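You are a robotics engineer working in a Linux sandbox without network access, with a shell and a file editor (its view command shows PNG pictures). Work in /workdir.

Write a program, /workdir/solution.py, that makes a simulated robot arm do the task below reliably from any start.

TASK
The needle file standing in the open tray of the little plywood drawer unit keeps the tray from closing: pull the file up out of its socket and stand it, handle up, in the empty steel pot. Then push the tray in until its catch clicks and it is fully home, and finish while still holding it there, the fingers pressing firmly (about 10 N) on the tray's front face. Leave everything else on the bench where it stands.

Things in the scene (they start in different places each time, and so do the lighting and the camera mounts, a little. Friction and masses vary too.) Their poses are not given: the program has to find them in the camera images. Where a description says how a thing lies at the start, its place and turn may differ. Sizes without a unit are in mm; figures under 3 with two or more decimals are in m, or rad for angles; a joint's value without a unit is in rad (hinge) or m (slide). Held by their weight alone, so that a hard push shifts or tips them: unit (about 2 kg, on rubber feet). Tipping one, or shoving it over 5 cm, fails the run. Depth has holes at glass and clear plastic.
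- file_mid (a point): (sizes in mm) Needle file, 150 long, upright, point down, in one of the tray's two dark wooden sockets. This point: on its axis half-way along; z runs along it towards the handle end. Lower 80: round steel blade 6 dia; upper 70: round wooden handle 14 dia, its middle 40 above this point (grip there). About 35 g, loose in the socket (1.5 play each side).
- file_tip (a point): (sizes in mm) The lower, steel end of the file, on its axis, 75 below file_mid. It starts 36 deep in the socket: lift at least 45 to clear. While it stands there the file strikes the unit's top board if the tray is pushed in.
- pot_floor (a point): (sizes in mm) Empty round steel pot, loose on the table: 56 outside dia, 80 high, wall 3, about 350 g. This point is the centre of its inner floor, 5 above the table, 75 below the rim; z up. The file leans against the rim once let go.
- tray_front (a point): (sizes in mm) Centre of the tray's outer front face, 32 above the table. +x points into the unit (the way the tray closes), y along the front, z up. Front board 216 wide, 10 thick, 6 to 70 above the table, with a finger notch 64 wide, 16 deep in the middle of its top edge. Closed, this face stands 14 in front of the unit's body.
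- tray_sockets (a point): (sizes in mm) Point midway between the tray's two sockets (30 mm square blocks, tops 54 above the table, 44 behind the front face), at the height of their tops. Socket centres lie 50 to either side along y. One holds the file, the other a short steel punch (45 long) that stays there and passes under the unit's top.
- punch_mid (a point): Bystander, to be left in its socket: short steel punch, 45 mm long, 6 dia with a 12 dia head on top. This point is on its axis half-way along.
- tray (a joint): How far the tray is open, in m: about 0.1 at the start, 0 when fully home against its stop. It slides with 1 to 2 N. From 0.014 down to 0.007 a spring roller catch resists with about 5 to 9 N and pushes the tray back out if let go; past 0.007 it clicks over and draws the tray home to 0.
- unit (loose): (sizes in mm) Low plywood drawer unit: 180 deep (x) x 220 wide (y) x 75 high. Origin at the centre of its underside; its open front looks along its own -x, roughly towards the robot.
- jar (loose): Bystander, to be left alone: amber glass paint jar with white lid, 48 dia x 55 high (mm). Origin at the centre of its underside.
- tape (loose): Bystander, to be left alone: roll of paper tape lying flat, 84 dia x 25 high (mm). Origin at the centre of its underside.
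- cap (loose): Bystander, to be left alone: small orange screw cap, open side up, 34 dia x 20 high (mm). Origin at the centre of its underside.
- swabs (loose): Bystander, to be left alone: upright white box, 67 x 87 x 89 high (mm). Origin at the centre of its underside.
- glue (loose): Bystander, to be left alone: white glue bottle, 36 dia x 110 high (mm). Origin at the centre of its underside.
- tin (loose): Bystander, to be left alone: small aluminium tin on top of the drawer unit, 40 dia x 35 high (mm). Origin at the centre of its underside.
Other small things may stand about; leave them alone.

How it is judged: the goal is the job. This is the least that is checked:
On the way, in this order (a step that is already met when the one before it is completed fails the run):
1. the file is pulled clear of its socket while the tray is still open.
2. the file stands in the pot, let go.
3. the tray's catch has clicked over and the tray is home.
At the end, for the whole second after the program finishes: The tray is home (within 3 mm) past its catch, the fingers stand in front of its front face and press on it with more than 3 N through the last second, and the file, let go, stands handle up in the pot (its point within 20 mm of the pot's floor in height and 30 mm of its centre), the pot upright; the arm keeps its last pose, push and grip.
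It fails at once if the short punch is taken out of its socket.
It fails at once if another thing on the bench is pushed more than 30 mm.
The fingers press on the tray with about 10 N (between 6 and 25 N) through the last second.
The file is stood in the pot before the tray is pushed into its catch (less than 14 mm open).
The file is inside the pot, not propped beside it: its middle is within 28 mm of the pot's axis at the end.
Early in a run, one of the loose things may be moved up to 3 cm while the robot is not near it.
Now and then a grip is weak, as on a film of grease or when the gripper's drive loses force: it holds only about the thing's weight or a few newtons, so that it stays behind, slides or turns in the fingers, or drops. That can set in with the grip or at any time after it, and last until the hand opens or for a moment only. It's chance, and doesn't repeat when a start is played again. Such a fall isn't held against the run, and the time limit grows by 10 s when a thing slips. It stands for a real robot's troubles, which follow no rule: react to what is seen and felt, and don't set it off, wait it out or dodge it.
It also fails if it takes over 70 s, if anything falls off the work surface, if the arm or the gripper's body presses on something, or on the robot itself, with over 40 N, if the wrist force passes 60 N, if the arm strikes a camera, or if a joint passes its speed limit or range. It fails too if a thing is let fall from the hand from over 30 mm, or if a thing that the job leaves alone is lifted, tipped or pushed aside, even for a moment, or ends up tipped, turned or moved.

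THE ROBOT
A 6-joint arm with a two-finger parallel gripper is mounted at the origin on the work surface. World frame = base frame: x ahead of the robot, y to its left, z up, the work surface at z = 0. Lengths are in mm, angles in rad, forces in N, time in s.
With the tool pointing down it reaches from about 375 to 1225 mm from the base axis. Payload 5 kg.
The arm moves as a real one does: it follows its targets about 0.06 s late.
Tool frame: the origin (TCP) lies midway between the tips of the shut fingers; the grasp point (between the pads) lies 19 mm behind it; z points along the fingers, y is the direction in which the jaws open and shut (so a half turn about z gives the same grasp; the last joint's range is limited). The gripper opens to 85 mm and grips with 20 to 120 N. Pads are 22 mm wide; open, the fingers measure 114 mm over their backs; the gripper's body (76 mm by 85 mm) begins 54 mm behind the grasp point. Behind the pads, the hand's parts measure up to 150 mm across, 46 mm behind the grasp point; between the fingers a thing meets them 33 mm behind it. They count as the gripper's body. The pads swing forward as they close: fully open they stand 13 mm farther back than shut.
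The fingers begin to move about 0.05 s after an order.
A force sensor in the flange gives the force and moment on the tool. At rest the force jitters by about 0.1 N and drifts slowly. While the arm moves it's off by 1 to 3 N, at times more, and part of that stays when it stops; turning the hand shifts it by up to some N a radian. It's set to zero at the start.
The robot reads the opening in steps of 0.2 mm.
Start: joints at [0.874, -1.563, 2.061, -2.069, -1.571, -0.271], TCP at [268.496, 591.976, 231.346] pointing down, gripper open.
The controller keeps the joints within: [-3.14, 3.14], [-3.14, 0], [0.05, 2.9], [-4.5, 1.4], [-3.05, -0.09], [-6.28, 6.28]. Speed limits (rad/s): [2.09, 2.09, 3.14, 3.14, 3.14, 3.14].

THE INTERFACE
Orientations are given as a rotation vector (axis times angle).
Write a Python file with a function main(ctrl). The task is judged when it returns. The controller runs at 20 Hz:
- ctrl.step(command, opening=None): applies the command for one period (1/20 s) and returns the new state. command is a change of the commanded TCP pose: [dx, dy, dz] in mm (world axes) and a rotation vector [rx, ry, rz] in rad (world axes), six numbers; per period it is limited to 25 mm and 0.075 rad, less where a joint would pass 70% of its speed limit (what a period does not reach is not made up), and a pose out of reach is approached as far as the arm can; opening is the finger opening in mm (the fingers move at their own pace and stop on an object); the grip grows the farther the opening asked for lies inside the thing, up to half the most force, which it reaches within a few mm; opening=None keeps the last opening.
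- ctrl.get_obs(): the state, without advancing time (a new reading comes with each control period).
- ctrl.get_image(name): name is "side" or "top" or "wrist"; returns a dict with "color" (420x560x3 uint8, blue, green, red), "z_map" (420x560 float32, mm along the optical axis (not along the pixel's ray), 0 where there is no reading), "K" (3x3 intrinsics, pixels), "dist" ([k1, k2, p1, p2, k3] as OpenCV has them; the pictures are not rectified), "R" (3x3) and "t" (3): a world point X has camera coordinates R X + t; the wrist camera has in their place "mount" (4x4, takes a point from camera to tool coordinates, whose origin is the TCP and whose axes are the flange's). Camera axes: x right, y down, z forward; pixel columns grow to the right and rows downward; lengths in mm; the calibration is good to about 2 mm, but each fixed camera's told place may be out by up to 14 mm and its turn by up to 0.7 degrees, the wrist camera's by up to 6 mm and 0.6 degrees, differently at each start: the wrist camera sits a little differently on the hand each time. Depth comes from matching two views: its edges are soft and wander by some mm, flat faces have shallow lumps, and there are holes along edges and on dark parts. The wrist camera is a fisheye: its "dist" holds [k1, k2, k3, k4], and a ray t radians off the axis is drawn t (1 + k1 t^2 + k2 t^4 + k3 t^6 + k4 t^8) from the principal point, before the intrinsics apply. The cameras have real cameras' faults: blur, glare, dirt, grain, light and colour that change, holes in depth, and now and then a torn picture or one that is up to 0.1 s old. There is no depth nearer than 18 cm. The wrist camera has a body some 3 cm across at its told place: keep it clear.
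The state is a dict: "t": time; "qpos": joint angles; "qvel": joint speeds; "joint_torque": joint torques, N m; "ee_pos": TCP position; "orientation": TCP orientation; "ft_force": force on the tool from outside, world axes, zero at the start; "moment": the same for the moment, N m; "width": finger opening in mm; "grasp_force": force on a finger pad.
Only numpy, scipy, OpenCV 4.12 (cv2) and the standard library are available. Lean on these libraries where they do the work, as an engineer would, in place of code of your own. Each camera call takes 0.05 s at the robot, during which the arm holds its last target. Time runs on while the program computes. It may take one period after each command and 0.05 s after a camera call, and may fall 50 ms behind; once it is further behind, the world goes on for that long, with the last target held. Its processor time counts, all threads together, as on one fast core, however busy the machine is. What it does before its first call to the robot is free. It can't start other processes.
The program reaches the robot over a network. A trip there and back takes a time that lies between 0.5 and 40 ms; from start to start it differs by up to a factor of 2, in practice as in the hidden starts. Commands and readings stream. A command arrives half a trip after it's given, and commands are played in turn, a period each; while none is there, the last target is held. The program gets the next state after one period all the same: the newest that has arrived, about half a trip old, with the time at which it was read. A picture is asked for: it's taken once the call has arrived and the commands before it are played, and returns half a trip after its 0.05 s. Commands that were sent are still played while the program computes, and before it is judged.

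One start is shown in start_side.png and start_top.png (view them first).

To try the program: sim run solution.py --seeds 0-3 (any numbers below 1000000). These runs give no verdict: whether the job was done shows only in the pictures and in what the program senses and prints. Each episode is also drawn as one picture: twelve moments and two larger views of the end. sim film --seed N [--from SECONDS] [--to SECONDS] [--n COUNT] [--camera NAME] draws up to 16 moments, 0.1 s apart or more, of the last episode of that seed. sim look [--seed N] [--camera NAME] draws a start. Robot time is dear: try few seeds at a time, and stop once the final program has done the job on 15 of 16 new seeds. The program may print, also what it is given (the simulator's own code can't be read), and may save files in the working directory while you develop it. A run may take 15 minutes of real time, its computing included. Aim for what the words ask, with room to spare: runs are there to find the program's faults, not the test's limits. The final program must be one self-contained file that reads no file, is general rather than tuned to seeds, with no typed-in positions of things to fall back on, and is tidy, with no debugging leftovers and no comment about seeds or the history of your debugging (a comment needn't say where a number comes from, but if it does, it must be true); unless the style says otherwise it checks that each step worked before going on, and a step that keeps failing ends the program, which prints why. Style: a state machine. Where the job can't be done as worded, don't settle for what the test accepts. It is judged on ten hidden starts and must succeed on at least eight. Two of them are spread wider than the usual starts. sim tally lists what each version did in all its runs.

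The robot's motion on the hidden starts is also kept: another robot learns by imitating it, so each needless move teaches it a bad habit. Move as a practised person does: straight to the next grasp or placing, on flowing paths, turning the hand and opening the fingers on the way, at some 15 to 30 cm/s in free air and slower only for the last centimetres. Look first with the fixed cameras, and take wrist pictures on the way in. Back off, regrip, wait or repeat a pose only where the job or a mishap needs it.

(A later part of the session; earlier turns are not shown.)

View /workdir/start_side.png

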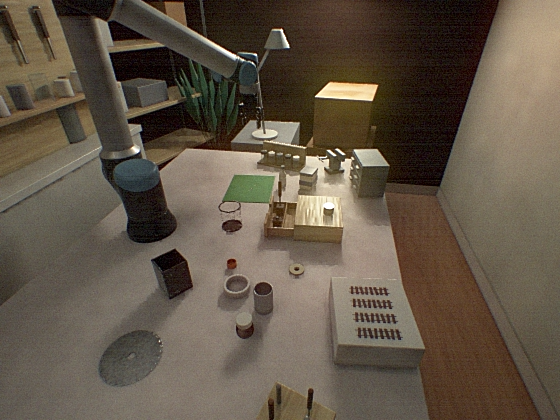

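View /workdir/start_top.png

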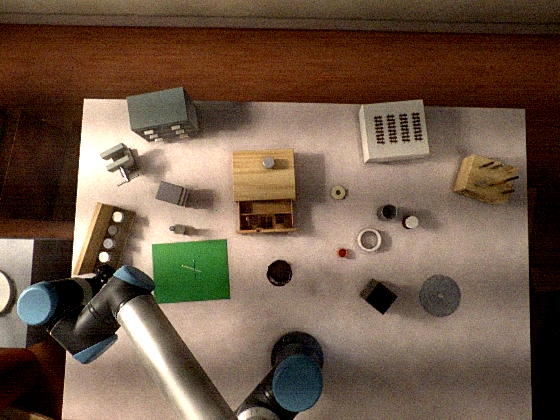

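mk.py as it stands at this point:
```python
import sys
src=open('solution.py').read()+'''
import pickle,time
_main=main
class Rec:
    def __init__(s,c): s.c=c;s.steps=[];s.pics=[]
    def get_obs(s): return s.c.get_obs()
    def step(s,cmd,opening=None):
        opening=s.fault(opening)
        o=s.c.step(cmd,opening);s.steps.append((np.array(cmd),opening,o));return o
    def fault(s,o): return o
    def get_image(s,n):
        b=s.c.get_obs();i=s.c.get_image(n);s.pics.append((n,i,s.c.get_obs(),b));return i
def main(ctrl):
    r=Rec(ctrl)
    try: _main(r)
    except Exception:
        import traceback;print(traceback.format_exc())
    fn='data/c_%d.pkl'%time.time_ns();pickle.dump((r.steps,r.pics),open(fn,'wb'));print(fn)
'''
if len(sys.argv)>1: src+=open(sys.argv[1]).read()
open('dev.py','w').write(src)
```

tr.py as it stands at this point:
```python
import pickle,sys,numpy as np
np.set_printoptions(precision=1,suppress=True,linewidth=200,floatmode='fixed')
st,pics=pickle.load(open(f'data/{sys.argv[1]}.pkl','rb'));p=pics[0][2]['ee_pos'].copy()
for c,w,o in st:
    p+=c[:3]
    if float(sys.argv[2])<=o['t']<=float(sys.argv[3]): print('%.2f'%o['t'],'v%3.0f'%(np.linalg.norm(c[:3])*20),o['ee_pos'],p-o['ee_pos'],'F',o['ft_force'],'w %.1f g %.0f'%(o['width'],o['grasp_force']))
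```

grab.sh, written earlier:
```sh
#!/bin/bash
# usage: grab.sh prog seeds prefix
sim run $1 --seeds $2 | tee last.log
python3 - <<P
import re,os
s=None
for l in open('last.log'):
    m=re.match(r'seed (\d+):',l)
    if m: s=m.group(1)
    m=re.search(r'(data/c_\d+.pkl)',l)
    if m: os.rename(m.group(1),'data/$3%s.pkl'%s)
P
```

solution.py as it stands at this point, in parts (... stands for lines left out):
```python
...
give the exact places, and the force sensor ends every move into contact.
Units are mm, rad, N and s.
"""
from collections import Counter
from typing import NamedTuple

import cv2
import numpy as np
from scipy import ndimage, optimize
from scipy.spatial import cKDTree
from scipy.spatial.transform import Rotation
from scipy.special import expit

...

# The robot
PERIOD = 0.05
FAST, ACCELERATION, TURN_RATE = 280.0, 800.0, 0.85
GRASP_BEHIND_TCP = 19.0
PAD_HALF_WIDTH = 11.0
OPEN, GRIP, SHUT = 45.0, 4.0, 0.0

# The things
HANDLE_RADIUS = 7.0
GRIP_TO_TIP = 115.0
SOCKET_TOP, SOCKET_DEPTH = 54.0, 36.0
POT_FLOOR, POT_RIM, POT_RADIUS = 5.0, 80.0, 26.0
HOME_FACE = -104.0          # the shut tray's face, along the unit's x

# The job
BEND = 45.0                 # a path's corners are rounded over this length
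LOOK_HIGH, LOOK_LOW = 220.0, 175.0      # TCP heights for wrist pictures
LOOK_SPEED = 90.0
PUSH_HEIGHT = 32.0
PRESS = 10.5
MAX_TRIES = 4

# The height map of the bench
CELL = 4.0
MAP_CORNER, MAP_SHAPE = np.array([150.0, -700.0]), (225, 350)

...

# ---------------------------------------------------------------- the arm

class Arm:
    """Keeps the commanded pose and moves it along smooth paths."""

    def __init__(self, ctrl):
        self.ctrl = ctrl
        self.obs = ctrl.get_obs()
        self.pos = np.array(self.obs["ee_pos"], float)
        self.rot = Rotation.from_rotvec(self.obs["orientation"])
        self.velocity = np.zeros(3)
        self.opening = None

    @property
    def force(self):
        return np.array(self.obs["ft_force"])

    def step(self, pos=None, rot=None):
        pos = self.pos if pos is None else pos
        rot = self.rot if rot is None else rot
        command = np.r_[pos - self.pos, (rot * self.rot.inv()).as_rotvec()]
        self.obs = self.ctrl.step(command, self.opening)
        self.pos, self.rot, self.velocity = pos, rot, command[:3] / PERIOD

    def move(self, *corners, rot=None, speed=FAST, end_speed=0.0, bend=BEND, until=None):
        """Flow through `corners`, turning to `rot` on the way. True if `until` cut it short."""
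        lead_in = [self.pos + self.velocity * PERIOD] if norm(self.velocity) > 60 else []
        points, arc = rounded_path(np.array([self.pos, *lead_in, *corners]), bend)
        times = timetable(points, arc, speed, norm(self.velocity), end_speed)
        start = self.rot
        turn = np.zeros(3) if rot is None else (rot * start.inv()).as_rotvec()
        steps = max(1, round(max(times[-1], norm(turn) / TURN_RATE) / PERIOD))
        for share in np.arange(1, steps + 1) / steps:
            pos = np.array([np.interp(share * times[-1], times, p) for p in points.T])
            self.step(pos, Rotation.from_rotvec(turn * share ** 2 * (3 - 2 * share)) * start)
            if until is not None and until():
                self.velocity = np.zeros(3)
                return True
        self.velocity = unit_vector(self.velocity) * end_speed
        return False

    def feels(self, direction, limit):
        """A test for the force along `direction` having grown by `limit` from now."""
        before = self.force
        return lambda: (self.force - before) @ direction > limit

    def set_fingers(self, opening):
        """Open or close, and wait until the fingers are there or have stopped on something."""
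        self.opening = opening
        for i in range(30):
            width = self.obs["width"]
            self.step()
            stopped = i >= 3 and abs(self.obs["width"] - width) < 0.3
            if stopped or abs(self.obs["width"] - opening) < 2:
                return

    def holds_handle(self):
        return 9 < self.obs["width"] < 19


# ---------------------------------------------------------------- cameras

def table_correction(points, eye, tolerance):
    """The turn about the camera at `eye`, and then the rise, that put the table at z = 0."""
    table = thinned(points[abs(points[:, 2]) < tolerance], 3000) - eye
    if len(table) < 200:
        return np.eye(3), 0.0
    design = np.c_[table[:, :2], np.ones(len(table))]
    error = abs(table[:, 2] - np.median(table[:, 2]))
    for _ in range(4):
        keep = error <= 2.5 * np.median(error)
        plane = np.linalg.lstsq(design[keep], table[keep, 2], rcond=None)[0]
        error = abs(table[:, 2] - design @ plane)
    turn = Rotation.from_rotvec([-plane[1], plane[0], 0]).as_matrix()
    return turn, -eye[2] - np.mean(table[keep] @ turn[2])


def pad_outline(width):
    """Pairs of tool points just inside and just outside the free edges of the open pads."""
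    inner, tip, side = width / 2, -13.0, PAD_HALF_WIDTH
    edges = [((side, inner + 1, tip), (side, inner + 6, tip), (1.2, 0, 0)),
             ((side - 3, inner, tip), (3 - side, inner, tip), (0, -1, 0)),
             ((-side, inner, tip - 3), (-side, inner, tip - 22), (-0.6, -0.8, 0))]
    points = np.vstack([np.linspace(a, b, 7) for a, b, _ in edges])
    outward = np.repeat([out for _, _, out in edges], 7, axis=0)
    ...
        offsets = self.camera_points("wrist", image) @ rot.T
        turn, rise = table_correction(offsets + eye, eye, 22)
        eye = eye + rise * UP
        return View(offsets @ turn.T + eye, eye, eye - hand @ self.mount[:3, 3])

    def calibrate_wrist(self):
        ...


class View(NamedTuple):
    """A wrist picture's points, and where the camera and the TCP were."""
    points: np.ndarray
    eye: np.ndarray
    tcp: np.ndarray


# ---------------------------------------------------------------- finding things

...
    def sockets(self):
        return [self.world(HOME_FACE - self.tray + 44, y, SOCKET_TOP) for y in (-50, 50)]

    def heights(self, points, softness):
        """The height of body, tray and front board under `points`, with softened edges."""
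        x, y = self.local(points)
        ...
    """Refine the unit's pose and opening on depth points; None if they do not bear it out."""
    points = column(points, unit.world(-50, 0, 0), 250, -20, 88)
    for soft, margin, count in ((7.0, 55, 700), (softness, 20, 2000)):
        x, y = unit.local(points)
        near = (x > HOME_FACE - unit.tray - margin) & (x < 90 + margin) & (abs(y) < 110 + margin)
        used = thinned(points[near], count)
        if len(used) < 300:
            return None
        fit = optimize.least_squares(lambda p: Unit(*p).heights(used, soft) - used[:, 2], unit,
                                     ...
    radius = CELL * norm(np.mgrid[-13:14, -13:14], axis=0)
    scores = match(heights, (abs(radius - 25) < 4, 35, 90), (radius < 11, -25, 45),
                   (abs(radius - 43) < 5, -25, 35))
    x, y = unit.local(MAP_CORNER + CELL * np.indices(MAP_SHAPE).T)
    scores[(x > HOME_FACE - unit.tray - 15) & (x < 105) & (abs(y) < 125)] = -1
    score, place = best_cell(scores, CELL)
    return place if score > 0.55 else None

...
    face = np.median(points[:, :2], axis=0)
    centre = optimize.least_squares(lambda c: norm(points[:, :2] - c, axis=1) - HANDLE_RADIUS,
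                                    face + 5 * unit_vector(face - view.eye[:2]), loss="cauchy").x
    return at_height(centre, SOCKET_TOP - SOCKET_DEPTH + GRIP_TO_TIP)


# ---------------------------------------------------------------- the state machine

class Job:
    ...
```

```bash
cd /workdir; python3 - <<'E'
s=open('solution.py').read()
def rep(a,b):
    global s
    assert s.count(a)==1,a
    s=s.replace(a,b)
rep("280.0, 800.0, 0.85","280.0, 800.0, 0.7")
rep("OPEN, GRIP, SHUT = 45.0, 4.0, 0.0","OPEN, NARROW, GRIP, SHUT = 45.0, 30.0, 4.0, 0.0     # finger openings")
rep("GRIP_TO_TIP = 115.0","HANDLE_TO_TIP = 115.0       # from the handle's middle")
s=s.replace("GRIP_TO_TIP","HANDLE_TO_TIP")
rep(s[s.index("BEND = 45.0"):s.index("MAX_TRIES =")],'''LOOK_HIGH, LOOK_LOW = 220.0, 175.0      # TCP heights for wrist pictures
LOOK_TIP = 138.0            # height of the held file's tip for the picture of the pot
LOOK_SPEED = 90.0
ARCH = 40.0                 # a path runs this far above the picture that ends it
LEAN = 0.09                 # the file is stood at this angle, so that it settles the way we choose
PUSH_HEIGHT, PUSH_GAP = 32.0, 12.0
PRESS = 10.3
''')
rep("MAX_TRIES = 4","SEARCH_OFFSETS = [(0, 0), (-130, -60), (-40, 130), (0, -200)]   # from where the file was lost\nMAX_TRIES = 4")
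rep("from collections import Counter","from collections import Counter, deque\nfrom itertools import product")
rep("from scipy.spatial import cKDTree\n","")
rep(s[s.index("class Arm:"):s.index("# ---------------------------------------------------------------- cameras")],'''class Arm:
    """Keeps the commanded pose and moves it along smooth paths."""

    def __init__(self, ctrl):
        self.ctrl = ctrl
        self.obs = ctrl.get_obs()
        self.pos, self.rot = self.measured_pose()
        self.velocity = np.zeros(3)
        self.opening = None
        self.recent_forces = deque([self.force], maxlen=11)

    @property
    def force(self):
        return np.array(self.obs["ft_force"])

    @property
    def usual_force(self):
        """The reading over the last half second: the sensor's offset, if the hand was free."""
        return np.median(self.recent_forces, axis=0)

    def measured_pose(self):
        return np.array(self.obs["ee_pos"], float), Rotation.from_rotvec(self.obs["orientation"])

    def bumped(self):
        return norm(self.force - self.usual_force) > 11

    def holds_handle(self):
        return 9 < self.obs["width"] < 19

    def step(self, pos=None, rot=None):
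        pos = self.pos if pos is None else pos
        rot = self.rot if rot is None else rot
        command = np.r_[pos - self.pos, (rot * self.rot.inv()).as_rotvec()]
        self.obs = self.ctrl.step(command, self.opening)
        self.pos, self.rot, self.velocity = pos, rot, command[:3] / PERIOD
        self.recent_forces.append(self.force)

    def move(self, *corners, rot=None, speed=FAST, end_speed=0.0, bend=70.0, until=None):
        """Flow through `corners`, turning to `rot` on the way. True if `until` cut it short."""
        lead_in = [self.pos + self.velocity * PERIOD] if norm(self.velocity) > 60 else []
        if unit_vector(corners[0] - self.pos) @ unit_vector(self.velocity) > 0.98:
            lead_in = []
        points, arc = rounded_path(np.array([self.pos, *lead_in, *corners]), bend)
        times = timetable(points, arc, speed, norm(self.velocity), end_speed)
        start = self.rot
        turn = np.zeros(3) if rot is None else (rot * start.inv()).as_rotvec()
        steps = max(1, round(max(times[-1], norm(turn) / TURN_RATE) / PERIOD))
        for share in np.arange(1, steps + 1) / steps:
            pos = np.array([np.interp(share * times[-1], times, p) for p in points.T])
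            self.step(pos, Rotation.from_rotvec(turn * share ** 2 * (3 - 2 * share)) * start)
            if until is not None and until():
                return True
        self.velocity = unit_vector(self.velocity) * min(end_speed, norm(self.velocity))
        return False

    def stop(self):
        """Stop on contact: the target runs ahead of the arm, so take it back to the arm."""
        self.step(self.measured_pose()[0])
        self.velocity = np.zeros(3)

    def settle(self):
        """Slow to rest in free air, and take up any travel the controller left undone."""
        while norm(self.velocity) > 60:
            self.step(self.pos + (self.velocity - 60 * unit_vector(self.velocity)) * PERIOD)
        for _ in range(4):
            self.step()
        self.pos, self.rot = self.measured_pose()

    def set_fingers(self, opening):
        """Open or close, and wait until the fingers are there or have stopped on something."""
        self.opening = opening
        for i in range(30):
            width = self.obs["width"]
            self.step()
            started = i >= 3 or (opening < width and self.obs["grasp_force"] > 15)
            stopped = started and abs(self.obs["width"] - width) < 0.3
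            if stopped or abs(self.obs["width"] - opening) < 2:
                return


''')
rep("return View(offsets @ turn.T + eye, eye, eye - hand @ self.mount[:3, 3])",
    "return View(offsets @ turn.T + eye, eye, eye - hand @ self.mount[:3, 3], hand)")
rep('''where the camera and the TCP were."""''','''where the camera and the hand were."""''')
rep("    tcp: np.ndarray\n","    tcp: np.ndarray\n    hand: np.ndarray\n")
rep('''    def heights(self, points''','''    def push_point(self, opening):
        """Where the TCP is when the shut fingers touch a tray that is open by `opening`."""
        return self.world(HOME_FACE - opening - PAD_HALF_WIDTH, 0, PUSH_HEIGHT)

    def covers(self, points, margin):
        x, y = self.local(points)
        return (x > HOME_FACE - self.tray - margin) & (x < 90 + margin) & (abs(y) < 110 + margin)

    def envelope(self, points):
        """The height up to which a depth point there may belong to the unit itself."""
        x, y = self.local(points)
        y, behind_face = abs(y), x - HOME_FACE + self.tray
        body, board = x > -95, abs(behind_face - 4) < 10
        sockets = (abs(behind_face - 44) < 19) & (abs(y - 50) < 19)
        walls = (behind_face > 0) & ((y > 90) | (abs(behind_face - 68) < 8))
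        return np.select([body, board, sockets, walls, behind_face > 0], [79, 73, 65, 48, 20], 4)

    def heights(self, points''')
rep('''        x, y = unit.local(points)
        near = (x > HOME_FACE - unit.tray - margin) & (x < 90 + margin) & (abs(y) < 110 + margin)
        used = thinned(points[near], count)
''','''        used = thinned(points[unit.covers(points, margin)], count)
''')
rep('''    x, y = unit.local(MAP_CORNER + CELL * np.indices(MAP_SHAPE).T)
    scores[(x > HOME_FACE - unit.tray - 15) & (x < 105) & (abs(y) < 125)] = -1
''','''    scores[unit.covers(MAP_CORNER + CELL * np.indices(MAP_SHAPE).T, 15)] = -1
''')
s=s[:s.index("# ---------------------------------------------------------------- the state machine")]+'''def file_in_pot(points, pot):
    """Whether the handle shows above the pot."""
    return len(column(points, pot, 70, 113, 160)) >= 5


class Hold(NamedTuple):
    """How the file sits in the hand: its tip in the tool frame, and its angle from z towards x."""
    tip: np.ndarray
    angle: float


def fit_hold(view):
    """The hold as seen from the blade that sticks out of the fingers, or None."""
    pads = -GRASP_BEHIND_TCP * UP
    points = column(view.points, view.tcp, 120, POT_RIM + 7, view.tcp[2])
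    points = (points - view.tcp) @ view.hand - pads
    points = points[abs(points[:, 1]) < 8]
    reach, angles = norm(points, axis=1), np.arctan2(points[:, 0], points[:, 2])
    if np.sum(reach < 125) < 15:
        return None
    angle = np.median(angles[reach < 125])
    reach = np.sort(reach[abs(angles - angle) * reach < 7])
    blade = max(np.split(reach, np.flatnonzero(np.diff(reach) > 10) + 1), key=len)
    if len(blade) < 15:
        return None
    return Hold(pads + (blade[-1] + 3) * np.array([np.sin(angle), 0, np.cos(angle)]), angle)


def along_and_off(points, origin, axis):
    """Each point's distance along a line, and from it."""
    along = (points - origin) @ axis
    return along, norm(points - origin - along[:, None] * axis, axis=1)


def new_points(points, bench, unit, pot):
    """The points that are not the table, the unit, the pot or a thing on the first height map."""
    taken = cv2.blur(np.nan_to_num(bench), (3, 3)) > 12
    ceiling = np.where(ndimage.binary_dilation(taken, iterations=4),
                       ndimage.maximum_filter(np.nan_to_num(bench), 9), 4.0)
    cells = (points[:, :2] - MAP_CORNER) / CELL
    limit = ndimage.map_coordinates(ceiling, cells.T, order=0, cval=np.inf)
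    limit = np.where(unit.covers(points, 6), unit.envelope(points),
                     np.where(unit.covers(points, 35), 4.0, limit))
    limit[norm(points[:, :2] - pot, axis=1) < POT_RADIUS + 8] = POT_RIM + 4
    return points[points[:, 2] > limit]


def find_fallen_file(points, eye):
    """The handle's middle and the direction from it to the tip, or None."""
    points = thinned(points, 4000)
    best, handle = 30, None
    for centre in thinned(points, 400):
        near = points[norm(points - centre, axis=1) < 40]
        if len(near) <= best:
            continue
        line = cv2.fitLine(np.float32(near), cv2.DIST_L2, 0, 0.01, 0.01).ravel()
        along, off = along_and_off(near, line[3:], line[:3])
        rod = (off < 9) & (abs(along) < 37)
        evenness = np.sort(np.histogram(along[rod], 6, (-33, 33))[0])[1]
        score = 6 * evenness - 2 * np.sum((off > 11) & (off < 22))
        if score > best:
            best, handle, axis = score, near[rod], line[:3].astype(float)
    if handle is None:
        return None

    def misfit(p):
        return along_and_off(handle, p[:3], unit_vector(p[3:]))[1] - HANDLE_RADIUS

    face = handle.mean(axis=0)
    fit = optimize.least_squares(misfit, np.r_[face + 5 * unit_vector(face - eye), 40 * axis],
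                                 loss="cauchy", max_nfev=30).x
    axis = unit_vector(fit[3:])
    middle = fit[:3] + axis * ((face - fit[:3]) @ axis)
    along, off = along_and_off(points, middle, axis)
    blade_side = np.sum(np.sign(along[(off < 10) & (abs(abs(along) - 80) < 38)]))
    if abs(blade_side) < 6:
        return None
    middle[2] = max(middle[2], HANDLE_RADIUS)
    return middle, axis * np.sign(blade_side)


def hand_hits(points, tcp, rot):
    """How many points the narrowly opened hand would meet, coming in along its own axis."""
    x, y, z = rot.inv().apply(points - tcp).T
    pads = (abs(x) < 13) & (abs(y) < NARROW / 2 + 10) & (z < 1)
    fingers = (abs(x) < 17) & (abs(y) < NARROW / 2 + 18) & (z < -18)
    links = (abs(x) < 22) & (abs(y) < np.minimum(10 - z, 72)) & (z < -36)
    body = (abs(x) < 42) & (abs(y) < 47) & (z < -68)
    camera = (abs(x - 68) < 24) & (abs(y - 24) < 24) & (z < -118)
    return np.sum(pads | fingers | links | body | camera)


def plan_pick(points, middle, axis):
    """A free grasp (TCP, rotation, hold) of a fallen file from which it can be stood up."""
    along, off = along_and_off(points, middle, axis)
    others = points[(off > 13) | (abs(along - 40) > 85)]
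    others = thinned(column(others, middle, 220, 8, 200), 5000)
    level = unit_vector(np.cross(UP, axis))
    grasps = []
    for angle, roll, shift, depth in product(np.radians([0, 20, 40, 50, 60, 68]),
                                             np.radians([0, -15, 15, -35, 35, -90, 90]),
                                             (0, -15, 15), (16, 9, 4)):
        jaws = Rotation.from_rotvec(roll * axis).apply(level)
        ahead = Rotation.from_rotvec(angle * jaws).apply(axis)
        rot = Rotation.from_matrix(np.c_[np.cross(ahead, jaws), -jaws, ahead])
        tcp = middle + shift * axis + depth * ahead
        lowest = tcp[2] - abs(rot.as_matrix()[2, :2]) @ [PAD_HALF_WIDTH, NARROW / 2 + 7]
        lift = max(0.0, 1.5 - lowest)
        bite = (middle + shift * axis)[2] - lowest - lift
        tilt = np.arccos(np.clip(-ahead[2], -1, 1))
        wrist_reach = norm((tcp - 285 * ahead)[:2])
        if tilt < 0.8 and bite > 4 and wrist_reach > 300 and not (lift and roll):
            cost = tilt + 1.1 * angle + (tilt > 0.62) + (abs(shift) + 2 * (16 - depth) + lift) / 60
            grasps.append((cost, tcp + lift * UP, rot, angle))
    for _, tcp, rot, angle in sorted(grasps, key=lambda grasp: grasp[0]):
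        if hand_hits(others, tcp, rot) <= 2:
            return tcp, rot, Hold(rot.inv().apply(middle + HANDLE_TO_TIP * axis - tcp), angle)
    return None


# ---------------------------------------------------------------- the state machine

class Job:
    """Each state is a method that does its step, checks it and returns the next state.

    survey > reach_file > grip_file > carry_file > aim_file > stand_file > release_file
    > reach_tray > close_tray > press_tray. A lost file leads to find_file and pick_up_file.
    """

    def __init__(self, ctrl):
        self.arm = Arm(ctrl)
        self.cameras = Cameras(ctrl)
        self.setbacks = Counter()
        self.bench = self.unit = self.pot = self.handle = None
        self.hold = self.pick = self.lost_at = self.free_force = None
        self.tip_doubt = 0.0        # how far off the believed tip may be, along the file

    def run(self):
        self.cameras.calibrate_wrist()
        state = self.survey
        while state is not None:
            print(f"{self.arm.obs['t']:5.1f} s  {state.__name__}")
            state = state()

    def retry(self, state, reason):
        """Go on with `state` after a setback, unless it keeps happening."""
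        self.setbacks[reason] += 1
        if self.setbacks[reason] >= MAX_TRIES:
            raise Failure(f"{reason} ({MAX_TRIES} times)")
        print(f"         {reason}")
        return state

    def back_off(self, state, reason, way=30 * UP):
        """Draw back from an unwanted contact, then retry."""
        self.arm.stop()
        self.arm.move(self.arm.pos + way)
        self.arm.settle()
        return self.retry(state, reason)

    def carry_disturbed(self):
        return self.arm.bumped() or not self.arm.holds_handle()

    def carry_setback(self):
        if self.arm.holds_handle():
            self.tip_doubt = 12.0
            return self.back_off(self.carry_file, "the file met something")
        self.arm.opening = OPEN
        self.arm.settle()
        self.lost_at = self.arm.pos[:2]
        return self.retry(self.find_file, "the file slipped out of the fingers")

    def pressing(self):
        """The force with which the fingers push the tray inwards."""
        return (self.free_force - self.arm.force) @ self.unit.inward

    # The states

    def survey(self):
        top = self.cameras.fixed("top")
        self.bench = height_map(top)
        unit = search_unit(self.bench)
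        self.unit = unit and fit_unit(top, unit, 3.0)
        if self.unit is None:
            return self.retry(self.survey, "the drawer unit is not seen")
        self.pot = search_pot(self.bench, self.unit)
        if self.pot is None:
            return self.retry(self.survey, "the pot is not seen")
        points = np.vstack([top, self.cameras.fixed("side")])
        self.handle = max(self.unit.sockets(), key=lambda s: len(column(points, s, 35, 95, 185)))
        return self.reach_file

    def reach_file(self):
        arm, expected = self.arm, self.handle
        arm.opening = OPEN
        look = at_height(expected, LOOK_HIGH)
        arm.move(look + ARCH * UP, look, rot=hand_down(self.unit.yaw), end_speed=LOOK_SPEED)
        self.handle = fit_standing_handle(self.cameras.wrist(), expected)
        self.lost_at = expected[:2]
        if self.handle is None:
            return self.retry(self.find_file, "the file is not where it was expected")
        self.unit = Unit(*(self.unit[:2] + (self.handle - expected)[:2]), *self.unit[2:])
        return self.grip_file

    def grip_file(self):
        arm = self.arm
        grip = self.handle - GRASP_BEHIND_TCP * UP
        if arm.move(grip + 74 * UP, grip, speed=190, bend=16, until=arm.bumped):
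            return self.back_off(self.find_file, "the fingers met something above the file")
        # While the fingers close, see whether the pot still stands where it did.
        arm.opening = GRIP
        arm.step()
        near_pot = column(self.cameras.fixed("top"), self.pot, 100, -25, 200)
        pot = search_pot(height_map(near_pot), self.unit)
        self.pot = self.pot if pot is None else pot
        self.hold, self.tip_doubt = Hold((HANDLE_TO_TIP - GRASP_BEHIND_TCP) * UP, 0.0), 3.0
        return self.check_grip

    def check_grip(self):
        arm = self.arm
        arm.set_fingers(GRIP)
        if arm.holds_handle() and arm.obs["grasp_force"] > 15:
            return self.carry_file
        on_handle = arm.holds_handle()
        arm.set_fingers(NARROW)
        if on_handle:
            return self.retry(self.check_grip, "the grip is weak")
        return self.back_off(self.find_file, "the fingers missed the handle",
                             arm.rot.apply(-50 * UP))

    def carry_file(self):
        """Lift straight up, and bring the file upright to above the pot."""
        arm, yaw = self.arm, self.unit.yaw
        if abs(self.hold.angle) > 0.5:
            # A steeply tilted hand has most room when it leans across the arm.
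            sides = np.arctan2(self.pot[1], self.pot[0]) + np.array([-1.3, 1.3])
            yaw = min(sides, key=lambda side: (hand_down(side) * arm.rot.inv()).magnitude())
        # The handle leans away from the lane in which the hand will push the tray.
        lean = -LEAN * np.sign(self.unit.local(self.pot)[1]) * self.unit.inward
        rot = (Rotation.from_rotvec(lean) * hand_down(yaw)
               * Rotation.from_euler("y", -self.hold.angle))
        look = at_height(self.pot, LOOK_TIP) - rot.apply(self.hold.tip)
        over = look + ARCH * UP
        low = arm.pos[2] < over[2] - 120
        if low and arm.move(arm.pos + 60 * UP, end_speed=FAST, until=self.carry_disturbed):
            return self.carry_setback()
        if arm.move(at_height(arm.pos, over[2]), over, look, rot=rot, end_speed=LOOK_SPEED,
                    until=self.carry_disturbed):
            return self.carry_setback()
        if self.hold.angle:
            arm.settle()
        return self.aim_file

    def aim_file(self):
        """See the pot's exact place, and whether the file has moved in the fingers."""
        view = self.cameras.wrist()
        pot, hold = fit_pot(view.points, self.pot), fit_hold(view)
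        if pot is None:
            self.arm.settle()
            return self.retry(self.aim_file, "the pot is not seen under the hand")
        self.pot = pot
        if hold is None:
            self.tip_doubt = 20.0
            return self.stand_file
        moved = view.hand @ (hold.tip - self.hold.tip)
        if abs(hold.angle - self.hold.angle) > 0.2:
            self.hold, self.tip_doubt = hold, 12.0
            self.arm.settle()
            return self.retry(self.carry_file, "the file has turned in the fingers")
        if norm(moved[:2]) > 8 or moved[2] < -5:
            self.hold, self.tip_doubt = self.hold._replace(tip=hold.tip), 12.0
            return self.retry(self.stand_file, "the file has slid in the fingers")
        return self.stand_file

    def stand_file(self):
        """Lower the file until its tip is felt on the pot's floor."""
        arm = self.arm
        standing = at_height(self.pot, POT_FLOOR) - arm.rot.apply(self.hold.tip)
        entry = at_height(standing, min(standing[2] + 92, arm.pos[2]))
        if arm.move(entry, standing + self.tip_doubt * UP, speed=190, end_speed=12, bend=14,
                    until=self.carry_disturbed):
            return self.carry_setback()
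        free = arm.usual_force[2]
        touched = arm.move(standing - 12 * UP, speed=12,
                           until=lambda: arm.force[2] - free > 2.5 or not arm.holds_handle())
        arm.stop()
        if not touched:
            print("         no floor felt, though the tip is at its depth: the grip has given way")
        return self.release_file

    def release_file(self):
        arm = self.arm
        arm.set_fingers(OPEN)
        arm.move(at_height(arm.pos, max(LOOK_LOW, arm.pos[2] + 30)), end_speed=150)
        if (file_in_pot(self.cameras.wrist().points, self.pot)
                or file_in_pot(self.cameras.fixed("side"), self.pot)):
            return self.reach_tray
        self.lost_at = self.pot
        return self.retry(self.find_file, "the file is not seen in the pot")

    def reach_tray(self):
        """Bring the shut fingers down in front of the tray."""
        arm = self.arm
        arm.opening = SHUT
        look = at_height(self.unit.push_point(self.unit.tray + PUSH_GAP), LOOK_LOW)
        over = look + ARCH * UP
        arm.move(at_height(arm.pos, max(over[2], arm.pos[2])), over, look,
                 rot=hand_down(self.unit.yaw), end_speed=LOOK_SPEED)
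        return self.meet_tray

    def meet_tray(self):
        arm = self.arm
        unit = fit_unit(self.cameras.wrist().points, self.unit, 1.5)
        if unit is None:
            arm.settle()
            return self.retry(self.meet_tray, "the tray is not seen under the hand")
        self.unit = unit
        start = unit.push_point(unit.tray + PUSH_GAP)
        if arm.move(at_height(start, 125), start, unit.push_point(unit.tray),
                    rot=hand_down(unit.yaw), end_speed=50, bend=25, until=arm.bumped):
            return self.back_off(self.reach_tray, "the hand met something before the tray")
        self.free_force = arm.usual_force
        return self.close_tray

    def close_tray(self):
        """Slide the tray up to its catch, then more slowly over it."""
        for opening, speed, end_speed, limit in ((22, 130, 25, 13), (7, 25, 8, 17)):
            if opening < self.unit.tray and self.arm.move(
                    self.unit.push_point(opening), speed=speed, end_speed=end_speed,
                    until=lambda: self.pressing() > limit):
                return self.back_off(self.reach_tray, "the tray jams", -PUSH_GAP * self.unit.inward)
        return self.press_tray

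    def press_tray(self):
        """Follow the tray to its stop and press there, with no drag along its face."""
        arm, inward, home = self.arm, self.unit.inward, self.unit.push_point(0)
        steady = 0
        for _ in range(100):
            error, drag = PRESS - self.pressing(), arm.force[2] - self.free_force[2]
            beyond = (arm.pos - home) @ inward
            steady = steady + 1 if abs(error) < 0.7 else 0
            if steady >= 6 or beyond > 8:
                break
            arm.step(arm.pos + np.clip(0.022 * error, -0.3, 0.3) * inward
                     + np.clip(0.008 * drag, -0.1, 0.1) * UP)
        if abs(error) < 2 and abs(beyond) < 7:
            print(f"Done: the file stands in the pot, the tray is held home with "
                  f"{self.pressing():.1f} N.")
            return None
        return self.back_off(self.reach_tray, "the tray's stop is not felt", -PUSH_GAP * inward)

    def find_file(self):
        """Look for a lost file: in the pot, in its socket or fallen."""
        arm, reason = self.arm, "the lost file is not seen"
        for offset in SEARCH_OFFSETS:
            look = at_height(self.lost_at + offset, max(arm.pos[2], LOOK_HIGH))
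            look[:2] *= max(1.0, 400 / norm(look[:2]))
            arm.move(at_height(arm.pos, look[2]), look, rot=hand_down(self.unit.yaw), bend=30)
            arm.opening = OPEN
            arm.settle()
            view = self.cameras.wrist()
            self.unit = fit_unit(view.points, self.unit, 1.5) or self.unit
            pot = fit_pot(view.points, self.pot)
            self.pot = self.pot if pot is None else pot
            for socket in self.unit.sockets():
                self.handle = fit_standing_handle(view, socket)
                if self.handle is not None and norm((self.handle - socket)[:2]) < 14:
                    return self.grip_file
            if file_in_pot(view.points, self.pot):
                return self.reach_tray
            nearby = column(view.points, look, 330, 0, 180)
            file = find_fallen_file(new_points(nearby, self.bench, self.unit, self.pot), view.eye)
            if file is not None:
                self.pick = plan_pick(view.points, *file)
                if self.pick is not None:
                    return self.pick_up_file
                reason = "the fallen file lies where the hand cannot take it"
        raise Failure(reason)

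    def pick_up_file(self):
        arm = self.arm
        tcp, rot, self.hold = self.pick
        self.tip_doubt, self.lost_at = 12.0, tcp[:2] - [50, 0]
        arm.opening = NARROW
        back = rot.apply(-UP)
        above = tcp + back * (170 - tcp[2]) / back[2]
        arm.move(above, rot=rot)
        arm.settle()
        if (arm.move(tcp + 15 * back, rot=rot, speed=180, end_speed=25, until=arm.bumped)
                or arm.move(tcp, speed=25, until=arm.bumped)):
            return self.back_off(self.find_file, "the hand met something by the file", 50 * back)
        return self.check_grip


def main(ctrl):
    try:
        Job(ctrl).run()
    except Failure as reason:
        print(f"Stopped: {reason}.")
'''
open('solution.py','w').write(s)
E
python3 mk.py; ./grab.sh dev.py 3-6 r; python3 tr.py r3 5.5 30 | awk '$2!="v280"' | cut -c1-100 | tail -125
```

```text
seed 3: ran (18.41 s, 0.13 s of it while the program computed)
  peaks (forces smoothed over 0.04 s; joint_speed as a share of its limit): {'wrist_N': 12.69, 'joint_speed': 0.3}
  printed:
      0.0 s  survey
      0.0 s  reach_file
      3.0 s  grip_file
      3.8 s  check_grip
      4.1 s  carry_file
      5.8 s  aim_file
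             the file has slid in the fingers
      5.8 s  stand_file
      8.2 s  release_file
      9.0 s  reach_tray
     10.0 s  meet_tray
     10.8 s  close_tray
     12.1 s  press_tray
    Done: the file stands in the pot, the tray is held home with 9.0 N.
    data/c_1799216836272058166.pkl
seed 4: ran (40.84 s, 0.31 s of it while the program computed)
  peaks (forces smoothed over 0.04 s; joint_speed as a share of its limit): {'wrist_N': 11.59, 'joint_speed': 0.3}
  printed:
      0.0 s  survey
      0.0 s  reach_file
      2.8 s  grip_file
      3.6 s  check_grip
      3.9 s  carry_file
      6.4 s  aim_file
             the file has slid in the fingers
      6.4 s  stand_file
             no floor felt, though the tip is at its depth: the grip has given way
      9.3 s  release_file
     10.1 s  reach_tray
     11.9 s  meet_tray
     12.7 s  close_tray
     14.0 s  press_tray
             the tray's stop is not felt
     19.5 s  reach_tray
     21.0 s  meet_tray
     22.2 s  close_tray
     22.2 s  press_tray
             the tray's stop is not felt
     25.8 s  reach_tray
     27.1 s  meet_tray
     28.0 s  close_tray
     28.0 s  press_tray
             the tray's stop is not felt
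     32.6 s  reach_tray
     33.9 s  meet_tray
     34.7 s  close_tray
     34.7 s  press_tray
    Stopped: the tray's stop is not felt (4 times).
    data/c_1799216870343622679.pkl
seed 5: ran (41.13 s, 0.28 s of it while the program computed)
  peaks (forces smoothed over 0.04 s; joint_speed as a share of its limit): {'wrist_N': 13.16, 'joint_speed': 0.28}
  printed:
      0.0 s  survey
             the pot is not seen
      0.0 s  survey
      0.0 s  reach_file
      2.9 s  grip_file
      3.7 s  check_grip
      4.0 s  carry_file
      6.6 s  aim_file
      6.6 s  stand_file
      7.9 s  release_file
      8.7 s  reach_tray
     10.5 s  meet_tray
     11.4 s  close_tray
     12.7 s  press_tray
             the tray's stop is not felt
     18.2 s  reach_tray
     19.6 s  meet_tray
     20.8 s  close_tray
     20.8 s  press_tray
             the tray's stop is not felt
     24.8 s  reach_tray
     26.1 s  meet_tray
     26.9 s  close_tray
     26.9 s  press_tray
             the tray's stop is not felt
     32.2 s  reach_tray
     33.5 s  meet_tray
     34.3 s  close_tray
     34.3 s  press_tray
    Stopped: the tray's stop is not felt (4 times).
    data/c_1799216873860029373.pkl
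seed 6: ran (39.1 s, 0.22 s of it while the program computed)
  peaks (forces smoothed over 0.04 s; joint_speed as a share of its limit): {'wrist_N': 12.41, 'joint_speed': 0.3}
  printed:
      0.0 s  survey
      0.0 s  reach_file
      3.1 s  grip_file
      3.9 s  check_grip
      4.2 s  carry_file
      6.4 s  aim_file
      6.4 s  stand_file
      7.7 s  release_file
      8.5 s  reach_tray
     10.5 s  meet_tray
     11.3 s  close_tray
     12.6 s  press_tray
             the tray's stop is not felt
     18.1 s  reach_tray
     19.5 s  meet_tray
     20.8 s  close_tray
     20.8 s  press_tray
             the tray's stop is not felt
     24.2 s  reach_tray
     25.6 s  meet_tray
     26.4 s  close_tray
     26.4 s  press_tray
             the tray's stop is not felt
     31.3 s  reach_tray
     32.6 s  meet_tray
     33.4 s  close_tray
     33.4 s  press_tray
    Stopped: the tray's stop is not felt (4 times).
    data/c_1799216873640019507.pkl
seed 3 drawn, picture: /workdir/pics/film_24_3.png
seed 4 drawn, picture: /workdir/pics/film_24_4.png
seed 5 drawn, picture: /workdir/pics/film_24_5.png
seed 6 drawn, picture: /workdir/pics/film_24_6.png
4 run
10.89 v106 [471.9 -51.0  31.6] [6.8 0.8 0.4] F [-2.6 -1.9 -0.3] w 0.0 g 1
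10.94 v127 [476.6 -50.4  31.6] [8.4 1.0 0.4] F [-2.9 -2.2 -0.6] w 0.0 g 1
10.99 v127 [482.4 -49.5  31.7] [9.0 1.0 0.3] F [-1.5 -2.1 -1.8] w 0.0 g 1
11.04 v127 [488.7 -48.7  31.7] [9.0 1.1 0.3] F [-2.5 -1.3 -1.9] w 0.0 g 1
11.09 v127 [495.0 -47.8  31.7] [9.0 1.0 0.3] F [-2.3 -1.4 -3.1] w 0.0 g 1
11.14 v127 [501.3 -46.9  31.7] [8.9 1.0 0.3] F [-1.8 -1.0 -3.1] w 0.0 g 1
11.19 v127 [507.6 -46.0  31.7] [8.9 1.0 0.3] F [-1.8  0.3 -2.1] w 0.0 g 1
11.24 v127 [513.9 -45.1  31.7] [8.9 1.0 0.3] F [-2.9  0.4 -1.4] w 0.0 g 1
11.29 v127 [520.3 -44.2  31.8] [8.9 1.0 0.2] F [-2.9 -0.3 -2.0] w 0.0 g 1
11.34 v127 [526.6 -43.3  31.8] [8.9 1.0 0.2] F [-2.2 -0.3 -0.7] w 0.0 g 1
11.39 v118 [532.9 -42.4  31.8] [8.5 1.0 0.2] F [-1.7 -0.5 -1.4] w 0.0 g 1
11.44 v 82 [538.9 -41.6  31.8] [6.5 0.7 0.2] F [-1.2 -0.1 -1.1] w 0.0 g 1
11.49 v 44 [543.7 -41.0  31.9] [3.9 0.5 0.1] F [-0.6 -1.1 -1.3] w 0.0 g 1
11.54 v 26 [546.7 -40.7  32.0] [2.2 0.3 0.0] F [-0.5 -0.7  0.0] w 0.0 g 1
11.59 v 26 [548.4 -40.4  31.9] [1.7 0.2 0.1] F [-1.1 -1.3  0.5] w 0.0 g 1
11.64 v 26 [549.7 -40.2  31.9] [1.7 0.2 0.1] F [-0.9 -1.9  1.0] w 0.0 g 1
11.69 v 26 [550.9 -40.1  32.0] [1.7 0.2 0.0] F [-1.2 -1.3  0.8] w 0.0 g 1
11.74 v 26 [552.2 -39.9  32.0] [1.8 0.2 0.0] F [-1.1 -1.1  0.4] w 0.0 g 1
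11.79 v 26 [553.4 -39.7  32.0] [1.8 0.2 0.0] F [-1.7 -1.6  0.7] w 0.0 g 1
11.84 v 26 [554.7 -39.5  31.9] [1.8 0.2 0.1] F [-7.9 -2.2  4.1] w 0.0 g 4
11.89 v 26 [555.6 -39.4  31.9] [2.1 0.3 0.1] F [-9.2 -2.5  9.3] w 0.0 g 5
11.94 v 26 [556.9 -39.2  31.9] [2.1 0.2 0.1] F [-7.7 -1.7  7.3] w 0.0 g 4
11.99 v 26 [558.2 -39.0  31.9] [2.1 0.2 0.1] F [-6.4 -1.8  5.6] w 0.0 g 3
12.04 v 25 [559.6 -38.8  31.9] [2.0 0.2 0.1] F [-5.6 -1.9  4.6] w 0.0 g 3
12.09 v 17 [560.9 -38.6  31.9] [1.6 0.2 0.1] F [-3.7 -1.6  3.4] w 0.0 g 2
12.14 v  3 [561.9 -38.5  32.0] [0.7 0.0 0.1] F [-2.4 -1.1  2.5] w 0.0 g 2
12.19 v  4 [562.3 -38.4  32.0] [ 0.4 -0.0  0.1] F [-2.6 -1.5  1.8] w 0.0 g 1
12.24 v  4 [562.5 -38.4  32.0] [ 0.4 -0.0  0.1] F [-2.6 -1.8  1.4] w 0.0 g 1
12.29 v  4 [562.7 -38.4  32.0] [ 0.4 -0.0  0.1] F [-2.4 -1.8  0.9] w 0.0 g 1
12.34 v  4 [562.9 -38.4  32.0] [ 0.4 -0.0  0.1] F [-2.4 -2.3  0.3] w 0.0 g 1
12.39 v  4 [563.0 -38.3  32.0] [ 0.5 -0.0  0.1] F [-2.2 -2.0  0.1] w 0.0 g 1
12.44 v  4 [563.2 -38.3  32.0] [ 0.5 -0.0  0.1] F [-2.0 -2.3 -0.3] w 0.0 g 1
12.49 v  4 [563.3 -38.3  32.0] [ 0.5 -0.0  0.2] F [-1.7 -2.2 -0.6] w 0.0 g 1
12.54 v  4 [563.5 -38.2  32.0] [ 0.5 -0.0  0.1] F [-1.9 -2.0 -0.8] w 0.0 g 1
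12.59 v  4 [563.7 -38.2  32.0] [ 0.5 -0.0  0.2] F [-1.8 -1.9 -1.5] w 0.0 g 1
12.64 v  4 [563.9 -38.2  32.1] [ 0.5 -0.0  0.1] F [-1.2 -2.4 -1.3] w 0.0 g 1
12.69 v  4 [564.1 -38.2  32.0] [ 0.5 -0.0  0.2] F [-1.5 -2.0 -1.3] w 0.0 g 1
12.74 v  4 [564.3 -38.1  32.1] [ 0.5 -0.0  0.2] F [-1.4 -2.1 -1.5] w 0.0 g 1
12.79 v  4 [564.5 -38.1  32.1] [0.5 0.0 0.1] F [-1.2 -2.1 -1.3] w 0.0 g 1
12.84 v  4 [564.7 -38.1  32.1] [ 0.5 -0.0  0.1] F [-1.2 -1.8 -1.5] w 0.0 g 1
12.89 v  4 [564.9 -38.0  32.1] [ 0.5 -0.0  0.2] F [-0.8 -2.0 -1.8] w 0.0 g 0
12.94 v  4 [565.2 -38.0  32.1] [ 0.5 -0.0  0.1] F [-0.4 -1.6 -1.4] w 0.0 g 0
12.99 v  5 [565.4 -38.0  32.1] [ 0.4 -0.0  0.1] F [-0.5 -1.6 -1.4] w 0.0 g 0
13.04 v  4 [565.7 -38.0  32.1] [ 0.4 -0.0  0.1] F [-0.4 -1.6 -1.0] w 0.0 g 0
13.09 v  5 [565.9 -37.9  32.1] [0.4 0.0 0.1] F [-0.3 -1.5 -0.8] w 0.0 g 0
13.14 v  5 [566.2 -37.9  32.2] [0.4 0.0 0.1] F [-0.1 -1.6 -0.8] w 0.0 g 0
13.19 v  5 [566.4 -37.9  32.2] [0.3 0.0 0.0] F [ 0.1 -1.8 -0.7] w 0.0 g 0
13.24 v  5 [566.7 -37.9  32.2] [0.3 0.0 0.0] F [-0.1 -1.8 -0.6] w 0.0 g 0
13.29 v  5 [566.9 -37.9  32.2] [0.3 0.0 0.0] F [-0.1 -2.0 -0.6] w 0.0 g 0
13.34 v  5 [567.1 -37.8  32.2] [0.3 0.1 0.0] F [-0.0 -1.8 -0.3] w 0.0 g 0
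13.39 v  5 [567.4 -37.8  32.2] [0.3 0.0 0.0] F [ 0.1 -1.8 -0.9] w 0.0 g 0
13.44 v  5 [567.6 -37.7  32.2] [0.3 0.0 0.0] F [ 0.3 -1.7 -0.7] w 0.0 g 0
13.49 v  5 [567.8 -37.7  32.3] [ 0.3  0.0 -0.0] F [ 0.5 -1.5 -0.6] w 0.0 g 0
13.54 v  5 [568.1 -37.7  32.3] [0.3 0.0 0.0] F [-0.1 -1.7 -0.9] w 0.0 g 0
13.59 v  5 [568.3 -37.7  32.3] [0.4 0.0 0.0] F [-2.9 -2.3  0.7] w 0.0 g 2
13.64 v  3 [568.3 -37.6  32.2] [0.5 0.0 0.1] F [-6.8 -2.6  5.9] w 0.0 g 4
13.69 v  2 [568.4 -37.6  32.2] [0.5 0.1 0.2] F [-9.7 -3.2  8.0] w 0.0 g 5
13.74 v  2 [568.4 -37.6  32.2] [0.5 0.0 0.2] F [-9.9 -3.6  7.5] w 0.0 g 5
13.79 v  1 [568.4 -37.6  32.2] [0.5 0.0 0.3] F [-8.8 -3.8  5.5] w 0.0 g 5
13.84 v  1 [568.4 -37.6  32.3] [0.6 0.0 0.3] F [-7.6 -4.1  3.0] w 0.0 g 4
13.89 v  1 [568.4 -37.6  32.3] [0.6 0.0 0.3] F [-7.1 -4.4  1.9] w 0.0 g 4
13.94 v  1 [568.4 -37.6  32.3] [0.7 0.0 0.3] F [-7.8 -4.6  1.9] w 0.0 g 4
13.99 v  1 [568.4 -37.6  32.3] [0.7 0.0 0.4] F [-8.5 -4.9  2.6] w 0.0 g 5
14.04 v  1 [568.4 -37.6  32.3] [0.8 0.0 0.4] F [-9.0 -5.0  2.6] w 0.0 g 5
14.09 v  1 [568.4 -37.6  32.3] [0.8 0.1 0.4] F [-9.3 -5.1  2.3] w 0.0 g 5
14.14 v  1 [568.4 -37.6  32.3] [0.8 0.0 0.4] F [-9.1 -5.3  1.8] w 0.0 g 5
14.19 v  1 [568.4 -37.5  32.4] [0.8 0.0 0.4] F [-8.8 -5.3  1.2] w 0.0 g 5
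14.24 v  1 [568.4 -37.6  32.4] [0.8 0.0 0.4] F [-8.8 -5.5  0.6] w 0.0 g 5
14.29 v  1 [568.4 -37.6  32.4] [0.9 0.0 0.5] F [-8.9 -5.7  0.5] w 0.0 g 5
14.34 v  1 [568.4 -37.5  32.4] [0.9 0.0 0.5] F [-9.2 -5.6  0.6] w 0.0 g 5
14.39 v  1 [568.4 -37.6  32.4] [0.9 0.0 0.5] F [-9.6 -6.0  0.7] w 0.0 g 5
14.44 v  0 [568.4 -37.5  32.4] [0.9 0.0 0.5] F [-9.5 -5.9  0.5] w 0.0 g 5
14.49 v  0 [568.4 -37.5  32.4] [0.9 0.0 0.5] F [-9.3 -6.0  0.3] w 0.0 g 5
14.54 v  0 [568.4 -37.5  32.4] [0.9 0.0 0.5] F [-9.5 -6.2 -0.2] w 0.0 g 5
14.59 v  0 [568.4 -37.5  32.4] [1.0 0.0 0.5] F [-9.4 -6.1 -0.2] w 0.0 g 5
14.64 v  0 [568.4 -37.5  32.4] [1.0 0.0 0.5] F [-9.7 -6.5 -0.3] w 0.0 g 5
14.69 v  0 [568.5 -37.5  32.4] [0.9 0.0 0.5] F [-8.0 -5.4 -1.8] w 0.0 g 4
14.74 v  1 [568.5 -37.5  32.4] [ 1.0 -0.0  0.5] F [-8.0 -5.3 -1.9] w 0.0 g 4
14.79 v  1 [568.5 -37.5  32.4] [ 1.0 -0.0  0.5] F [-8.4 -5.2 -1.6] w 0.0 g 4
14.84 v  1 [568.6 -37.5  32.4] [ 1.0 -0.0  0.5] F [-8.9 -5.3 -1.2] w 0.0 g 5
14.89 v  1 [568.6 -37.4  32.4] [ 1.0 -0.0  0.6] F [-9.0 -4.9 -0.7] w 0.0 g 5
14.94 v  1 [568.6 -37.4  32.4] [ 1.0 -0.1  0.6] F [-9.0 -5.0 -0.8] w 0.0 g 5
14.99 v  1 [568.6 -37.4  32.4] [ 1.0 -0.0  0.6] F [-8.9 -5.0 -0.8] w 0.0 g 5
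15.04 v  1 [568.7 -37.4  32.4] [ 1.0 -0.0  0.6] F [-9.1 -5.1 -0.7] w 0.0 g 5
15.09 v  1 [568.7 -37.4  32.4] [ 1.0 -0.1  0.6] F [-8.9 -4.9 -1.0] w 0.0 g 5
15.14 v  1 [568.7 -37.4  32.4] [ 1.0 -0.1  0.6] F [-9.0 -4.8 -1.0] w 0.0 g 5
15.19 v  1 [568.7 -37.4  32.4] [ 1.0 -0.1  0.6] F [-8.8 -4.8 -0.9] w 0.0 g 5
15.24 v  1 [568.7 -37.4  32.4] [ 1.0 -0.1  0.6] F [-9.2 -4.8 -0.7] w 0.0 g 5
15.29 v  0 [568.8 -37.4  32.4] [ 1.0 -0.1  0.6] F [-9.0 -4.8 -0.7] w 0.0 g 5
15.34 v  1 [568.8 -37.4  32.4] [ 1.0 -0.1  0.6] F [-9.0 -4.7 -0.8] w 0.0 g 5
15.39 v  1 [568.8 -37.4  32.4] [ 1.0 -0.1  0.6] F [-8.9 -4.6 -1.0] w 0.0 g 5
15.44 v  1 [568.8 -37.4  32.4] [ 1.0 -0.1  0.6] F [-9.1 -4.9 -1.3] w 0.0 g 5
15.49 v  1 [568.9 -37.3  32.4] [ 1.1 -0.1  0.6] F [-9.1 -4.7 -1.4] w 0.0 g 5
15.54 v  1 [568.9 -37.3  32.4] [ 1.0 -0.1  0.6] F [-8.8 -4.6 -1.2] w 0.0 g 5
15.59 v  1 [568.9 -37.3  32.4] [ 1.1 -0.1  0.6] F [-9.1 -4.7 -1.1] w 0.0 g 5
15.64 v  1 [568.9 -37.3  32.4] [ 1.1 -0.1  0.6] F [-8.9 -4.3 -0.9] w 0.0 g 5
15.69 v  1 [569.0 -37.3  32.4] [ 1.1 -0.1  0.6] F [-9.0 -4.3 -1.0] w 0.0 g 5
15.74 v  1 [569.0 -37.3  32.4] [ 1.1 -0.1  0.6] F [-8.7 -4.2 -1.2] w 0.0 g 5
15.79 v  1 [569.0 -37.3  32.4] [ 1.1 -0.1  0.6] F [-8.9 -4.2 -1.1] w 0.0 g 5
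15.84 v  1 [569.0 -37.3  32.4] [ 1.1 -0.1  0.6] F [-8.9 -4.3 -1.1] w 0.0 g 5
15.89 v  1 [569.1 -37.3  32.4] [ 1.1 -0.1  0.6] F [-8.8 -4.4 -1.0] w 0.0 g 5
15.94 v  1 [569.1 -37.3  32.4] [ 1.1 -0.1  0.6] F [-8.9 -4.2 -1.2] w 0.0 g 5
15.99 v  1 [569.1 -37.3  32.4] [ 1.1 -0.1  0.6] F [-8.9 -4.2 -1.2] w 0.0 g 5
16.04 v  1 [569.1 -37.2  32.4] [ 1.1 -0.1  0.6] F [-9.1 -4.3 -1.0] w 0.0 g 5
16.09 v  1 [569.2 -37.2  32.4] [ 1.1 -0.1  0.6] F [-9.1 -4.1 -1.3] w 0.0 g 5
16.14 v  1 [569.2 -37.2  32.4] [ 1.1 -0.1  0.6] F [-9.2 -4.2 -1.1] w 0.0 g 5
16.19 v  1 [569.2 -37.2  32.4] [ 1.1 -0.1  0.7] F [-9.0 -4.1 -1.1] w 0.0 g 5
16.24 v  1 [569.3 -37.2  32.4] [ 1.1 -0.2  0.6] F [-8.8 -4.0 -1.2] w 0.0 g 5
16.29 v  1 [569.3 -37.2  32.4] [ 1.1 -0.2  0.6] F [-9.1 -4.1 -1.1] w 0.0 g 5
16.34 v  1 [569.3 -37.2  32.4] [ 1.1 -0.2  0.6] F [-9.0 -4.0 -1.3] w 0.0 g 5
16.39 v  1 [569.3 -37.2  32.4] [ 1.1 -0.2  0.7] F [-9.1 -4.1 -1.1] w 0.0 g 5
16.44 v  1 [569.4 -37.2  32.4] [ 1.1 -0.2  0.6] F [-9.0 -3.8 -1.3] w 0.0 g 5
16.49 v  1 [569.4 -37.2  32.4] [ 1.1 -0.2  0.7] F [-9.1 -3.9 -1.3] w 0.0 g 5
16.54 v  1 [569.4 -37.2  32.4] [ 1.1 -0.2  0.6] F [-9.2 -4.0 -1.2] w 0.0 g 5
16.59 v  1 [569.4 -37.2  32.4] [ 1.1 -0.2  0.7] F [-9.2 -3.8 -1.3] w 0.0 g 5
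16.64 v  1 [569.5 -37.2  32.4] [ 1.1 -0.2  0.7] F [-9.3 -3.6 -1.2] w 0.0 g 5
16.69 v  1 [569.5 -37.2  32.4] [ 1.1 -0.2  0.6] F [-9.2 -3.9 -1.6] w 0.0 g 5
16.74 v  1 [569.5 -37.2  32.4] [ 1.1 -0.2  0.7] F [-9.0 -3.9 -1.4] w 0.0 g 5
16.79 v  1 [569.6 -37.2  32.4] [ 1.1 -0.2  0.6] F [-9.2 -3.7 -1.4] w 0.0 g 5
16.84 v  1 [569.6 -37.1  32.4] [ 1.1 -0.2  0.7] F [-9.1 -3.6 -1.5] w 0.0 g 5
16.89 v  1 [569.6 -37.1  32.4] [ 1.1 -0.2  0.7] F [-9.5 -3.6 -1.6] w 0.0 g 5
16.94 v  0 [569.6 -37.1  32.4] [ 1.1 -0.2  0.7] F [-9.5 -3.3 -1.4] w 0.0 g 5
16.99 v  0 [569.6 -37.1  32.4] [ 1.1 -0.2  0.7] F [-9.2 -3.6 -1.4] w 0.0 g 5
17.04 v  1 [569.6 -37.1  32.4] [ 1.2 -0.2  0.7] F [-9.3 -3.5 -1.2] w 0.0 g 5
17.09 v  0 [569.7 -37.1  32.4] [ 1.1 -0.2  0.7] F [-9.2 -3.4 -1.3] w 0.0 g 5
```

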